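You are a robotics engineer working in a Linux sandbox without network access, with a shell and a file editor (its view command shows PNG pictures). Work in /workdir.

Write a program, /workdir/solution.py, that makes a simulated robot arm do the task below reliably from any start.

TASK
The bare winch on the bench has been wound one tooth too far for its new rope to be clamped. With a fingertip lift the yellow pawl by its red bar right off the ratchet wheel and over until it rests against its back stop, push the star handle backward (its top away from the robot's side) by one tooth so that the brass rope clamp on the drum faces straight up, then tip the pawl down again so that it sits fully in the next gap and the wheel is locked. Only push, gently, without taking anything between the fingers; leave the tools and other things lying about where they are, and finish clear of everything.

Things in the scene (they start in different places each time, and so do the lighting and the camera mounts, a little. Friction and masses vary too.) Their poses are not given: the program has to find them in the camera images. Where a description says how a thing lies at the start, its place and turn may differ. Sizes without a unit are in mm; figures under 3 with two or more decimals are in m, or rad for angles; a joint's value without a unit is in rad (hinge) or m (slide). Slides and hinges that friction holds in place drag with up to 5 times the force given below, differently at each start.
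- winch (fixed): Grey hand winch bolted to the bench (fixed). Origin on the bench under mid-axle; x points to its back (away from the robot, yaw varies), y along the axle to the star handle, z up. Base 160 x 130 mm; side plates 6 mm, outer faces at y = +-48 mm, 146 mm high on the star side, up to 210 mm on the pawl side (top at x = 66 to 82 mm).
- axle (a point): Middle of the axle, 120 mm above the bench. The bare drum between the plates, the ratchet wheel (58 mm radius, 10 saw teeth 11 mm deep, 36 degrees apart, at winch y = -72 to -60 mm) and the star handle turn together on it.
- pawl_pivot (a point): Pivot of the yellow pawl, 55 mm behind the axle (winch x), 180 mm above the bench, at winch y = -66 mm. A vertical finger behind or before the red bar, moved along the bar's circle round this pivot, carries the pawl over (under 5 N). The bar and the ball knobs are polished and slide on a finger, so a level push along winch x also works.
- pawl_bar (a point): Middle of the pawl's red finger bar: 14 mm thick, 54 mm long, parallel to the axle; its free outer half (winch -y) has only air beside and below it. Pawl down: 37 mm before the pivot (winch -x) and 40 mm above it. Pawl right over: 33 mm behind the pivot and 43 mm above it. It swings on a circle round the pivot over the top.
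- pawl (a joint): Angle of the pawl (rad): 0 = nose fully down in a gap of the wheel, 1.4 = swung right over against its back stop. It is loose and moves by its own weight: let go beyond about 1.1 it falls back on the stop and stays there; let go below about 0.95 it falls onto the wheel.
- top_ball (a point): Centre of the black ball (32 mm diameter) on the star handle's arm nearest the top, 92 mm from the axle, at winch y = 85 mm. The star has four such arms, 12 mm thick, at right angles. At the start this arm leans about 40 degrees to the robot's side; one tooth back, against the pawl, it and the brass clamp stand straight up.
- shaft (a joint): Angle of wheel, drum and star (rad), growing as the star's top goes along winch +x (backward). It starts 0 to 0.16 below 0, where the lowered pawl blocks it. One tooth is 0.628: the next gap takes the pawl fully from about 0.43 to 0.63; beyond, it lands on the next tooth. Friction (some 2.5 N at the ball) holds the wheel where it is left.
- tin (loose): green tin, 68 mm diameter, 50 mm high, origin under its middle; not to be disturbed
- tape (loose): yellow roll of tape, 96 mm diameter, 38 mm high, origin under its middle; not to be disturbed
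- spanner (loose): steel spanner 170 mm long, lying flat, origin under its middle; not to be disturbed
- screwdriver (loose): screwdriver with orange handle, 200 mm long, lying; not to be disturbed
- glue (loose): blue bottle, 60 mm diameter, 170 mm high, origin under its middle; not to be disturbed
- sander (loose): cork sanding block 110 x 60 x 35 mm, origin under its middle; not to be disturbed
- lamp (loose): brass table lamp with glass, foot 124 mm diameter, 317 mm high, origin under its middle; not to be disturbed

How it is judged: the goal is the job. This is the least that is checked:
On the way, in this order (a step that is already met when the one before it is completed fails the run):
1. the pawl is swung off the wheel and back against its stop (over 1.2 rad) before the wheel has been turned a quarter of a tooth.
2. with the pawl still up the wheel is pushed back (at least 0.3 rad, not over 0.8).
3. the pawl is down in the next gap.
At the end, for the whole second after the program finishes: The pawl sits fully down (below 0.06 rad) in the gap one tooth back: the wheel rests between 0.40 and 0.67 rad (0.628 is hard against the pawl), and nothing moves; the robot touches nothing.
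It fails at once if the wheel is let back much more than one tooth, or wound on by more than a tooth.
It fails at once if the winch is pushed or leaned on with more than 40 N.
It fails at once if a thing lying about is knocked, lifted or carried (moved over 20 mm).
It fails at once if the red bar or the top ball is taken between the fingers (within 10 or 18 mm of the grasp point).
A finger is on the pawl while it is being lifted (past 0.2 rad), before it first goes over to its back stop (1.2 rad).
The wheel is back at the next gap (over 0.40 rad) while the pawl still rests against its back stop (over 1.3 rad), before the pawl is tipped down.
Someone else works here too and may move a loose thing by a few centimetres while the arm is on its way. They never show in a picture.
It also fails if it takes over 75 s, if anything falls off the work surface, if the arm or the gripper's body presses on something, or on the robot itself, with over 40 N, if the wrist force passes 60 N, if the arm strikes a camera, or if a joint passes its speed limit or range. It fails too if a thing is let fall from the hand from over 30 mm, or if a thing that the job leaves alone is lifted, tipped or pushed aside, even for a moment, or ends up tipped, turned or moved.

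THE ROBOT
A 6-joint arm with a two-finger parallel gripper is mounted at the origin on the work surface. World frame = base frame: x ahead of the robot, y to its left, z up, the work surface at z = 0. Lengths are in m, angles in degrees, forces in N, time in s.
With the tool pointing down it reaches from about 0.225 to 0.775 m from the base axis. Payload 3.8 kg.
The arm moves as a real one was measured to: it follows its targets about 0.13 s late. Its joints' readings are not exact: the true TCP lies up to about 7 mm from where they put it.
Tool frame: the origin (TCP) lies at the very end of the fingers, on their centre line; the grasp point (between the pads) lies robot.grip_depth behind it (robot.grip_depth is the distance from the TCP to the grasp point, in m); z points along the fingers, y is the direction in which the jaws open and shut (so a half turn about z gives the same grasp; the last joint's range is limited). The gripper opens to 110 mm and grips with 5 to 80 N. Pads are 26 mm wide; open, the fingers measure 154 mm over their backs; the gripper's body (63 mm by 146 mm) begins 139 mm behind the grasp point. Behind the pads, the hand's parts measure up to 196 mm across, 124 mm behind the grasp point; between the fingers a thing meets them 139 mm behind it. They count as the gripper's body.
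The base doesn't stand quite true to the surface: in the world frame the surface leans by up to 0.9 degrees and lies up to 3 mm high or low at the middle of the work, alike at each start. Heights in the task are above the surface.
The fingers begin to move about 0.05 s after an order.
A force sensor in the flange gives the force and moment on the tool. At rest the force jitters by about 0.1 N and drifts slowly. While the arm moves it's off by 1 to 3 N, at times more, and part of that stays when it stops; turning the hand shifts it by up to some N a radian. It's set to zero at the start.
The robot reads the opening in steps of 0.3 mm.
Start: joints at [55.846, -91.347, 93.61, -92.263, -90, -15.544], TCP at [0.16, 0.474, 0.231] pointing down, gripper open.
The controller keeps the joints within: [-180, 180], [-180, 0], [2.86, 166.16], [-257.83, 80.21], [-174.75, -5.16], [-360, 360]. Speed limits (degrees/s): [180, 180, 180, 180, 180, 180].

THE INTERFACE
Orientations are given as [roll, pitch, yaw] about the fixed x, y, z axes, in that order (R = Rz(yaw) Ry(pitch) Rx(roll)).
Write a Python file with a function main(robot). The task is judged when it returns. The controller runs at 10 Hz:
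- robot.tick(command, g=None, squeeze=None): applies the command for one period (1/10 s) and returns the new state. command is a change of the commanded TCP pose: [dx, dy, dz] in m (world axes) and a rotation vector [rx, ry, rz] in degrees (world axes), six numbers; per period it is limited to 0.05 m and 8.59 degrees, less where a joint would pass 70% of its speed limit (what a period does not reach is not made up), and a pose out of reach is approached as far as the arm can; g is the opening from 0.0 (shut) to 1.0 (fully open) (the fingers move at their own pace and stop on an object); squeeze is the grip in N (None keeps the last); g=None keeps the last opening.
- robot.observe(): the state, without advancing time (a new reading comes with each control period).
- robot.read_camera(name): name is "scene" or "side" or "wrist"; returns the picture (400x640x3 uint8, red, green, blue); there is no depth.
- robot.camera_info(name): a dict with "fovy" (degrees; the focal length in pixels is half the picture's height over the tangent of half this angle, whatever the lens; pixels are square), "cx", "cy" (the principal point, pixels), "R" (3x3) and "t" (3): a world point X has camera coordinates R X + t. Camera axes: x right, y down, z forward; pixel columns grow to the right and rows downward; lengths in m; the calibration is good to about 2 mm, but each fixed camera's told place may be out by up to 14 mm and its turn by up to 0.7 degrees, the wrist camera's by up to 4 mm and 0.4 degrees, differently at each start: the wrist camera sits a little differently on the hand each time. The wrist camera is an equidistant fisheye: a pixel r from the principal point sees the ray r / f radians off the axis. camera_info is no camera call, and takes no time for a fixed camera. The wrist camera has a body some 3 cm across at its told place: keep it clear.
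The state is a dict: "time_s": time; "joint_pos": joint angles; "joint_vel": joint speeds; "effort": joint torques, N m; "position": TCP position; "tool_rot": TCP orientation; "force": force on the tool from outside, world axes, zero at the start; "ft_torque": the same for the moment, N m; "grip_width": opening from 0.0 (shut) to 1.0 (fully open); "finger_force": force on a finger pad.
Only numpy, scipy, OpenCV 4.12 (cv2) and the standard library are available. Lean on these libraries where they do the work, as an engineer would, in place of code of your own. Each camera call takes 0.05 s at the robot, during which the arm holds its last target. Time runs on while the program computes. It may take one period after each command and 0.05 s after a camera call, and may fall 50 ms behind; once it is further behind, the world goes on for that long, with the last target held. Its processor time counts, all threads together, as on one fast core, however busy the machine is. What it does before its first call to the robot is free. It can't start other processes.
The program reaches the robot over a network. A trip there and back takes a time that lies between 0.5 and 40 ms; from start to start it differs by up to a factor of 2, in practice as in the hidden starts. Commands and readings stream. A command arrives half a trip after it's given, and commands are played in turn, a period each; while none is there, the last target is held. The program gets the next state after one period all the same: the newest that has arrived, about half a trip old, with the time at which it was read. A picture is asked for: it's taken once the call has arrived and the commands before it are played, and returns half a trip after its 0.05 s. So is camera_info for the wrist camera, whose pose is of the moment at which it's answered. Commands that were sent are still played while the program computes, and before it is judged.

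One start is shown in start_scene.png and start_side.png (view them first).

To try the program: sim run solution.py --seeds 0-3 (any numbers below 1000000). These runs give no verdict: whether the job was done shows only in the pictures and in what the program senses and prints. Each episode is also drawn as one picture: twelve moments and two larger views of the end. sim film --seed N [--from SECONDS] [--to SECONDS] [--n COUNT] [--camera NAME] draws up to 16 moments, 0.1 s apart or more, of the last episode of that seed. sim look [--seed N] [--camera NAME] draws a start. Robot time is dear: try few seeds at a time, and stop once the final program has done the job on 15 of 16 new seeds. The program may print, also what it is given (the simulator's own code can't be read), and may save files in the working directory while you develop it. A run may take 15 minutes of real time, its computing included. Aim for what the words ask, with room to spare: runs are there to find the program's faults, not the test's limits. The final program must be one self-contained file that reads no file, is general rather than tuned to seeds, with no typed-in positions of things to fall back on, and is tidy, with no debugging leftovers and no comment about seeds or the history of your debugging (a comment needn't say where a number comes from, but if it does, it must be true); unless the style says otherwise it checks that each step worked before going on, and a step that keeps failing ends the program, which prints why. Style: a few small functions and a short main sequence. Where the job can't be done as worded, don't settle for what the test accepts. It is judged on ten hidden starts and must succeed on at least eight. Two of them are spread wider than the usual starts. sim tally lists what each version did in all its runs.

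View /workdir/start_scene.png

View /workdir/start_side.png

```bash
cd /workdir; ls -la; sim --help; sim run --help; sim look --help; sim film --help; nproc; python3 -c "import cv2,scipy;print(cv2.__version__,scipy.__version__)"
```

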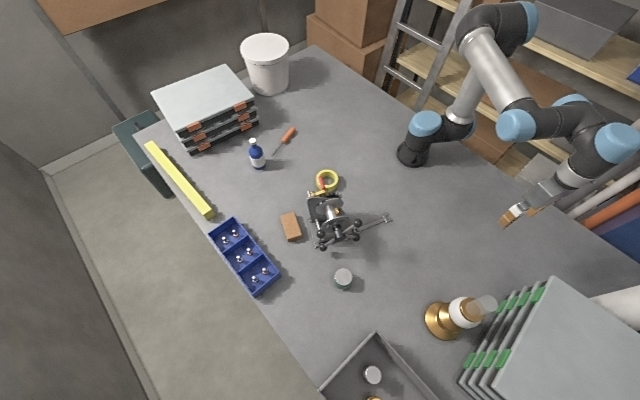

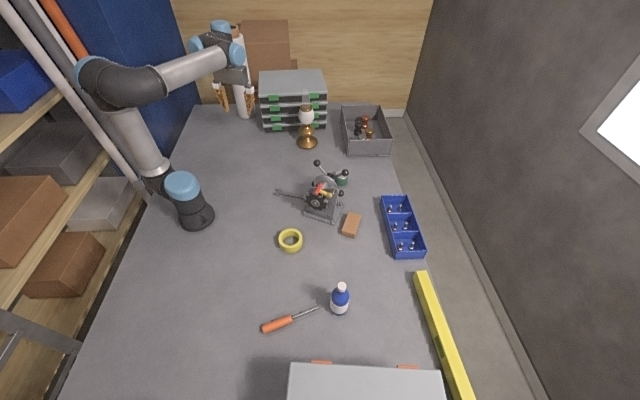

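```text
total 704
drwxr-xr-x  3 agent agent   4096 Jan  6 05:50 .
drwxr-xr-x 23 root  root    4096 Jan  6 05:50 ..
drwxr-xr-x  2 agent agent   4096 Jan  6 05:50 pics
-rw-r--r--  1 agent agent 353164 Jan  1  1970 start_scene.png
-rw-r--r--  1 agent agent 350374 Jan  1  1970 start_side.png
usage: sim [-h] {run,look,film,tally} ...

positional arguments:
  {run,look,film,tally}

options:
  -h, --help            show this help message and exit
usage: sim run [-h] [--seeds SEEDS] [--film] program

positional arguments:
  program

options:
  -h, --help     show this help message and exit
  --seeds SEEDS
  --film
usage: sim look [-h] [--seed SEED] [--camera CAMERA]

options:
  -h, --help       show this help message and exit
  --seed SEED
  --camera CAMERA
usage: sim film [-h] [--seed SEED] [--from START] [--to STOP] [--n N]
                [--camera CAMERA]

options:
  -h, --help       show this help message and exit
  --seed SEED
  --from START
  --to STOP
  --n N
  --camera CAMERA
4
4.12.0 1.16.1
```

```bash
cd /workdir; for s in 0 1 2 3; do sim look --seed $s; done; sim look --seed 0 --camera wrist; ls pics
```

```text
picture: /workdir/pics/look_1.png
picture: /workdir/pics/look_2.png
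picture: /workdir/pics/look_3.png
picture: /workdir/pics/look_4.png
picture: /workdir/pics/look_5.png
look_1.png
look_2.png
look_3.png
look_4.png
look_5.png
```

View /workdir/pics/look_1.png

View /workdir/pics/look_2.png

View /workdir/pics/look_3.png

View /workdir/pics/look_4.png

View /workdir/pics/look_5.png

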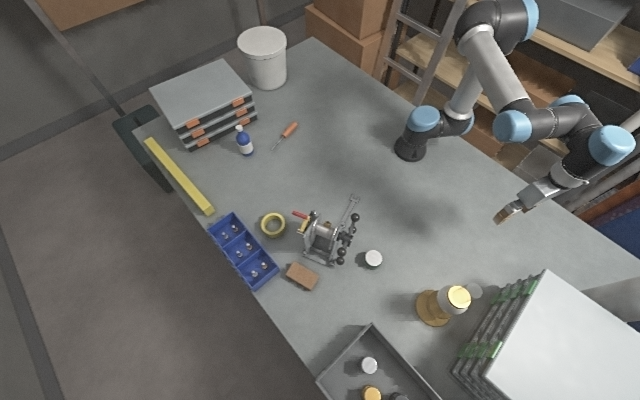

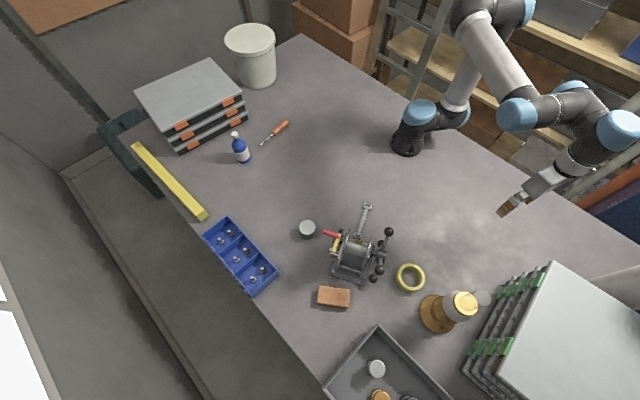

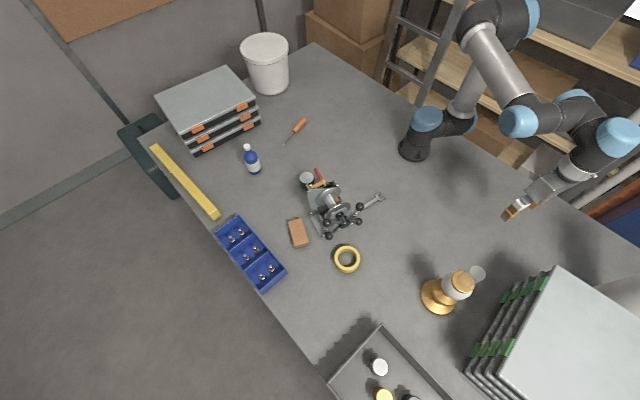

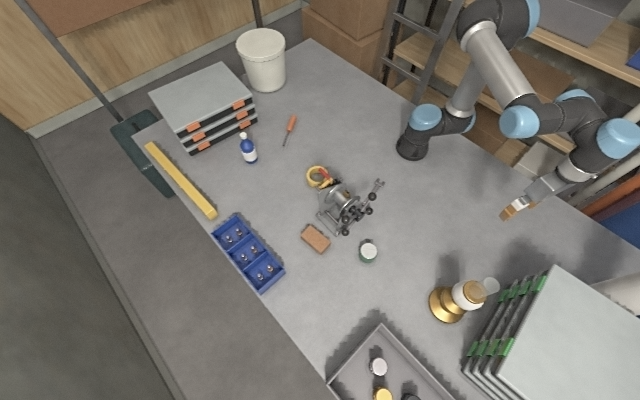

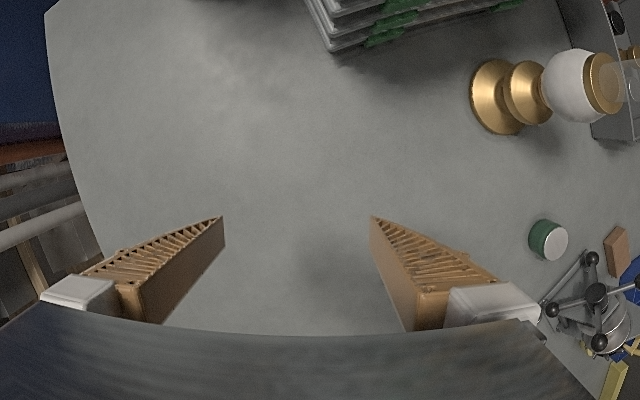

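```bash
cd /workdir; mkdir -p dev; cat > dev/p0.py <<'E'
import numpy as np, cv2, pickle
def main(robot):
    np.set_printoptions(precision=4,suppress=True)
    s=robot.observe(); print(s, robot.grip_depth)
    d={}
    for n in ('scene','side','wrist'):
        i=robot.camera_info(n); print(n,i); R=np.array(i['R']);t=np.array(i['t']); print('pos',-R.T@t)
        d[n]=(robot.read_camera(n),i)
    import time
    pickle.dump(d,open('/workdir/dev/start_%d.pkl'%(int(d['scene'][0].sum())),'wb'))
E
sim run dev/p0.py --seeds 0; ls dev
```

```text
seed 0: ran (1.56 s)
  peaks (forces smoothed over 0.04 s; joint_speed as a share of its limit): {'wrist_N': 0.02, 'joint_speed': 0.0}
  printed:
    {'time_s': 0.0, 'joint_pos': array([ 55.8462, -91.3464,  93.6098, -92.2636, -90.0002, -15.5448]), 'joint_vel': array([ 0.0381, -0.0282, -0.0879, -0.0429, -0.1308,  0.0065]), 'effort': array([ -0.0587, -23.8485, -24.5181,  -2.8115,  -0.0219,   0.0107]), 'position': array([0.1596, 0.4739, 0.2311]), 'tool_rot': array([-179.9997,    0.0001, -108.609 ]), 'force': array([0., 0., 0.]), 'ft_torque': array([-0.    , -0.0007,  0.0004]), 'finger_force': 0.0, 'grip_width': 0.9990950226244343} 0.0189
    scene {'fovy': 70.13288109995842, 'cx': 320.1165291323418, 'cy': 196.38437157834133, 'R': array([[-0.7431,  0.6689,  0.0194],
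           [ 0.5781,  0.6563, -0.4849],
           [-0.337 , -0.3491, -0.8744]]), 't': array([ 0.4146, -0.2183,  1.3756])}
    pos [0.8979 0.3462 1.0889]
    side {'fovy': 69.95388656525027, 'cx': 318.4977722924918, 'cy': 201.34259980879335, 'R': array([[ 0.9974, -0.0726, -0.0037],
           [-0.0556, -0.7293, -0.6819],
           [ 0.0468,  0.6803, -0.7314]]), 't': array([-0.5508,  0.0918,  1.2449])}
    pos [ 0.4961 -0.8201  0.9711]
    wrist {'fovy': 65.70646984690485, 'cx': 321.4008486352117, 'cy': 200.85876708637804, 'R': array([[ 0.9477, -0.319 , -0.0008],
           [-0.3124, -0.9287,  0.1999],
           [-0.0646, -0.1892, -0.9798]]), 't': array([-0.0191,  0.4617,  0.5561])}
    pos [0.1982 0.5279 0.4526]
1 run
p0.py
start_85219786.pkl
```

```bash
cd /workdir; cat > dev/a.py <<'E'
import cv2,numpy as np,pickle,glob
d=pickle.load(open(glob.glob('dev/start_*.pkl')[0],'rb'))
o=[]
for n,(x,y) in (('scene',(325,235)),('side',(360,210))):
    im=d[n][0]; c=im[y-60:y+60,x-70:x+70]
    o.append(cv2.resize(c[...,::-1],None,fx=5,fy=5,interpolation=cv2.INTER_CUBIC))
    h=cv2.cvtColor(im,cv2.COLOR_RGB2HSV)
    m=(((h[...,0]<14)|(h[...,0]>170))&(h[...,1]>140)&(h[...,2]>60)).astype(np.uint8)
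    k,l,st,ce=cv2.connectedComponentsWithStats(m)
    for i in range(1,k):
        if st[i,4]>8: print(n,ce[i].round(),st[i,4],np.median(im[l==i],0),np.median(h[l==i],0))
cv2.imwrite('dev/v.png',np.hstack(o))
E
python3 dev/a.py
```

View /workdir/dev/v.png

```text
scene [636. 187.] 13 [84. 53. 37.] [ 10. 141.  84.]
side [49. 27.] 613 [105.  59.  39.] [ 10. 162. 105.]
side [359. 122.] 16 [74.  40.5 29.5] [  7.5 153.   74. ]
side [346. 177.] 16 [121.   63.5  47. ] [  6.  154.5 121. ]
side [  7. 191.] 94 [70.5 47.  30. ] [ 12.  148.   70.5]
side [ 45. 217.] 19 [110.  74.  46.] [ 13. 149. 110.]
side [ 43. 285.] 1285 [71. 45. 26.] [ 12. 159.  71.]
side [ 10. 265.] 32 [104.5  70.   42. ] [ 13.  152.  104.5]
side [ 85. 278.] 61 [99. 67. 42.] [ 13. 147.  99.]
side [267. 328.] 86 [145.5  85.5  57. ] [ 10.  150.  145.5]
```

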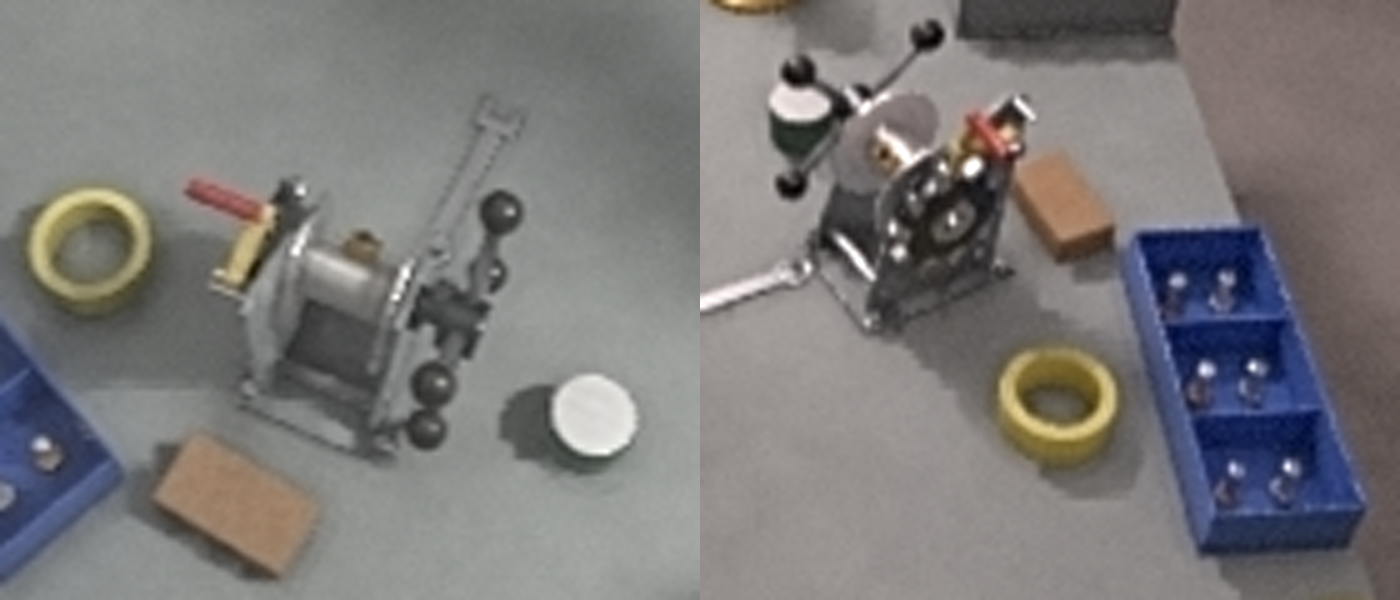

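```bash
cd /workdir; for s in 0 1 2 3 4 5 6 7; do for c in scene side; do f=$(sim look --seed $s --camera $c | awk '{print $2}'); cp $f dev/L_${s}_$c.png; done; done
cat > dev/a.py <<'E'
import cv2,numpy as np,pickle,glob
d=pickle.load(open(glob.glob('dev/start_*.pkl')[0],'rb'))
for f in sorted(glob.glob('dev/L_*')):
    im=cv2.imread(f)[...,::-1].copy()
    h=cv2.cvtColor(im,cv2.COLOR_RGB2HSV)
    m=(((h[...,0]<6)|(h[...,0]>170))&(h[...,1]>85)&(h[...,2]>50)).astype(np.uint8)
    k,l,st,ce=cv2.connectedComponentsWithStats(m)
    print(f)
    for i in range(1,k):
        if st[i,4]>3: print('  ',ce[i].round(),st[i,4],np.median(im[l==i],0),np.median(h[l==i],0))
E
python3 dev/a.py
```

```text
dev/L_0_scene.png
   [627. 199.] 15 [54. 36. 33.] [  4. 103.  54.]
   [606. 211.] 5 [61. 42. 38.] [ 4. 95. 61.]
   [299. 215.] 40 [143.   91.5  87. ] [  1.  98. 143.]
dev/L_0_side.png
   [49. 15.] 29 [71. 44. 41.] [  3. 107.  71.]
   [35. 17.] 5 [79. 53. 49.] [ 5. 88. 79.]
   [46. 32.] 9 [87. 59. 53.] [ 4. 98. 87.]
   [66. 41.] 33 [77. 50. 47.] [  4. 105.  77.]
   [51. 39.] 4 [85.5 56.5 52.5] [ 5.  88.5 85.5]
   [54. 44.] 8 [89.  60.5 55. ] [ 4. 91. 89.]
   [63. 57.] 5 [86. 60. 57.] [ 4. 87. 86.]
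   [348. 178.] 38 [128.5  71.5  65.5] [  4.  115.5 128.5]
dev/L_1_scene.png
   [622. 188.] 46 [58. 37. 35.] [  3.  104.5  58. ]
   [593. 204.] 18 [58. 37. 35.] [  3. 101.  58.]
   [330. 233.] 69 [160. 100.  96.] [  1. 108. 160.]
dev/L_1_side.png
   [50. 35.] 76 [69. 44. 40.] [  3.  105.5  69. ]
   [44. 47.] 26 [61. 36. 34.] [  4.  106.5  61. ]
   [53. 58.] 6 [55.  34.5 31.5] [  4. 115.  55.]
   [60. 68.] 5 [53. 33. 30.] [  4. 119.  53.]
   [336. 160.] 26 [118.5  77.5  67. ] [  4.  115.5 118.5]
dev/L_2_scene.png
   [318. 174.] 36 [141.5  88.   85. ] [  2.  101.  141.5]
   [613. 208.] 11 [53. 35. 32.] [  4. 101.  53.]
dev/L_2_side.png
   [41. 17.] 5 [64. 40. 38.] [  3. 107.  64.]
   [35. 30.] 6 [63.5 41.5 38. ] [ 4.  99.  63.5]
   [63. 47.] 10 [72. 46. 42.] [  3.5 100.5  72. ]
   [70. 58.] 4 [72.  45.5 41. ] [  5.  105.5  72. ]
   [312. 194.] 7 [160. 107.  99.] [  5.  97. 160.]
   [310. 199.] 15 [123.  86.  79.] [  4.  94. 123.]
dev/L_3_scene.png
   [324. 174.] 22 [154.5  88.5  75.5] [  5.  133.  154.5]
   [617. 202.] 87 [57. 35. 33.] [  3. 107.  57.]
dev/L_3_side.png
   [39.  4.] 7 [66. 31. 26.] [  3. 146.  66.]
   [44. 12.] 6 [66.5 33.  28.5] [  3.5 142.   66.5]
   [49. 18.] 5 [65. 31. 27.] [  3. 149.  65.]
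   [52. 46.] 45 [75. 47. 43.] [  4. 113.  75.]
   [64. 40.] 5 [68. 33. 26.] [  4. 155.  68.]
   [68. 46.] 6 [65.5 31.  26.5] [  3.5 148.   65.5]
   [75. 56.] 6 [62.  31.5 30. ] [  4.5 139.   62. ]
   [311. 196.] 31 [143.  93.  86.] [  4. 107. 143.]
dev/L_4_scene.png
   [277. 166.] 24 [131.5  83.5  79.5] [  2.   96.5 131.5]
   [608. 191.] 183 [59. 36. 35.] [  4. 110.  59.]
dev/L_4_side.png
   [52.  3.] 9 [75. 47. 46.] [  4. 100.  75.]
   [83. 31.] 101 [78. 45. 42.] [  4. 116.  78.]
   [72. 34.] 108 [90. 55. 51.] [  4.  104.5  90. ]
   [335. 217.] 53 [156.  88.  78.] [  3. 122. 156.]
dev/L_5_scene.png
   [623. 213.] 51 [59. 35. 33.] [  4. 119.  59.]
   [601. 224.] 18 [58.5 35.5 32. ] [  4.  117.5  58.5]
   [352. 242.] 72 [170.5 103.   98. ] [  1.  112.5 170.5]
dev/L_5_side.png
   [49. 40.] 168 [85.5 51.  48. ] [  4.  113.   85.5]
   [12. 12.] 19 [64. 37. 32.] [  5. 125.  64.]
   [24. 28.] 4 [57.5 32.5 28.5] [  4.5 130.   57.5]
   [48. 57.] 128 [85. 51. 47.] [  4. 113.  85.]
   [329. 152.] 11 [89. 51. 44.] [  4. 113.  89.]
   [332. 157.] 5 [119.  73.  65.] [  4.  95. 119.]
dev/L_6_scene.png
   [281. 167.] 31 [83. 54. 51.] [  3. 105.  83.]
dev/L_6_side.png
   [65. 31.] 5 [58. 37. 34.] [ 4. 98. 58.]
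   [335. 217.] 48 [88.5 44.5 38.5] [  4.  136.   88.5]
dev/L_7_scene.png
   [635. 202.] 9 [66. 43. 40.] [  4. 101.  66.]
   [344. 219.] 55 [175. 107. 105.] [  1. 101. 175.]
   [606. 217.] 4 [61.5 41.5 38. ] [ 4.5 97.5 61.5]
dev/L_7_side.png
   [50. 27.] 56 [71.  39.5 37. ] [  4. 119.  71.]
   [55. 54.] 36 [73.5 45.5 40. ] [  4.  117.5  73.5]
   [73. 58.] 10 [66.5 36.5 35. ] [  3.  124.   66.5]
   [79. 67.] 7 [72. 41. 37.] [  4. 120.  72.]
   [69. 74.] 6 [65.  41.  38.5] [  3.5 117.5  65. ]
   [326. 163.] 29 [152.  91.  80.] [  4. 116. 152.]
```

```bash
cd /workdir; cat > dev/p1.py <<'E'
import numpy as np, cv2, pickle
from scipy.spatial.transform import Rotation as Rot
def red(im):
    h=cv2.cvtColor(im,cv2.COLOR_RGB2HSV)
    return (((h[...,0]<6)|(h[...,0]>170))&(h[...,1]>80)&(h[...,2]>45)).astype(np.uint8)
def main(robot):
    np.set_printoptions(precision=4,suppress=True)
    s=robot.observe(); P=[s['position'].copy(),Rot.from_euler('xyz',s['tool_rot'],degrees=True)]
    def move(p,yaw,v=.25,g=0.):
        R=Rot.from_euler('xyz',[180,0,yaw],degrees=True)
        d=np.array(p)-P[0]; r=(R*P[1].inv()).as_rotvec(degrees=True)
        n=int(max(np.linalg.norm(d)/v*15,np.linalg.norm(r)/60*15,3))
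        u=np.linspace(0,1,n+1); u=np.diff(u*u*(3-2*u))
        for k in u: robot.tick(np.r_[d*k,r*k],g=g)
        for k in range(4): s=robot.tick(np.zeros(6))
        P[:]=[np.array(p),R]; print(s['time_s'],s['position']-p,s['force'],s['grip_width'])
    D=[];pts=[]
    for n in ('scene','side'):
        i=robot.camera_info(n); im=robot.read_camera(n); D.append((im,i,robot.observe()))
        k,l,st,ce=cv2.connectedComponentsWithStats(red(im)); f=200/np.tan(np.radians(i['fovy'])/2)
        c=-i['R'].T@i['t']; r=np.c_[(ce[1:]-[i['cx'],i['cy']])/f,np.ones(k-1)]@i['R']
        pts.append((c+r*((.22-c[2])/r[:,2:]))[st[1:,4]>3])
    dd=np.linalg.norm(pts[0][:,None]-pts[1][None],axis=2); a,b=np.unravel_index(dd.argmin(),dd.shape)
    bar=(pts[0][a]+pts[1][b])/2; print(bar,dd.min())
    move(P[0]+[0,0,.15],-108)
    for off in ([0,.03,.15],[0,.03,.07],[-.08,.03,.07],[-0.02,-.09,.07],[0,.12,.07]):
        move(bar+off,-90)
        D.append((robot.read_camera('wrist'),robot.camera_info('wrist'),robot.observe()))
    pickle.dump(D,open('/workdir/dev/s_%d.pkl'%(bar[0]*1e4),'wb'))
E
sim run dev/p1.py --seeds 0-2; ls dev/s_*
cat > dev/a.py <<'E'
import cv2,numpy as np,pickle,glob
r=[]
for f in sorted(glob.glob('dev/s_*')):
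    D=pickle.load(open(f,'rb')); r.append(np.vstack([d[0][...,::-1] for d in D[2:]]))
cv2.imwrite('dev/v.png',np.hstack(r))
E
python3 dev/a.py
```

View /workdir/dev/v.png

```text
seed 0: ran (12.1 s)
  peaks (forces smoothed over 0.04 s; joint_speed as a share of its limit): {'wrist_N': 2.14, 'joint_speed': 0.35}
  printed:
    [ 0.6655 -0.0002  0.22  ] 0.01096219229518617
    1.45 [ 0.  0. -0.] [-0.221   0.0998 -0.0628] 0.005429864253393665
    5.85 [-0. -0. -0.] [-2.568   0.2216 -0.0862] 0.005429864253393665
    6.7583 [-0.      0.      0.0001] [-2.465   0.3381  0.4038] 0.005429864253393665
    7.6667 [ 0.0001 -0.      0.0001] [-1.8786  0.4441 -0.4422] 0.005429864253393665
    8.975 [-0.  0. -0.] [-2.341  -0.0051 -0.0621] 0.005429864253393665
    10.6833 [-0. -0. -0.] [-2.1844  0.2275  0.0139] 0.005429864253393665
seed 1: ran (11.58 s)
  peaks (forces smoothed over 0.04 s; joint_speed as a share of its limit): {'wrist_N': 2.14, 'joint_speed': 0.34}
  printed:
    [0.6464 0.1151 0.22  ] 0.015098575087129949
    1.4417 [ 0.  0. -0.] [0.0584 0.1963 0.153 ] 0.005429864253393665
    5.3417 [-0. -0. -0.] [1.1153 1.573  0.119 ] 0.005429864253393665
    6.25 [-0.     -0.      0.0001] [1.0017 1.4912 0.2783] 0.005429864253393665
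    7.1583 [0.0001 0.     0.0001] [ 1.4854  1.0679 -0.4744] 0.005429864253393665
    8.4667 [-0.  0. -0.] [ 1.042   1.1835 -0.0121] 0.005429864253393665
    10.175 [-0. -0. -0.] [1.1106 0.9533 0.0485] 0.005429864253393665
seed 2: ran (11.95 s)
  peaks (forces smoothed over 0.04 s; joint_speed as a share of its limit): {'wrist_N': 2.15, 'joint_speed': 0.26}
  printed:
    [ 0.5348 -0.0842  0.22  ] 0.022495501858517914
    1.45 [ 0.  0. -0.] [-0.1248 -0.0207 -0.0535] 0.005429864253393665
    5.65 [-0.  0. -0.] [-0.0772  0.8213 -0.2312] 0.005429864253393665
    6.5667 [-0.      0.      0.0001] [-0.2024  0.5864  0.0644] 0.005429864253393665
    7.4833 [ 0.0001 -0.      0.0001] [ 0.3728  0.7258 -0.2354] 0.005429864253393665
    8.8 [-0.  0. -0.] [-0.0249  0.4505 -0.2372] 0.005429864253393665
    10.5167 [-0. -0. -0.] [ 0.3074  0.0611 -0.3733] 0.005429864253393665
seed 0 drawn, picture: /workdir/pics/film_4_0.png
seed 1 drawn, picture: /workdir/pics/film_4_1.png
seed 2 drawn, picture: /workdir/pics/film_4_2.png
3 run
dev/s_5347.pkl
dev/s_6463.pkl
dev/s_6655.pkl
```

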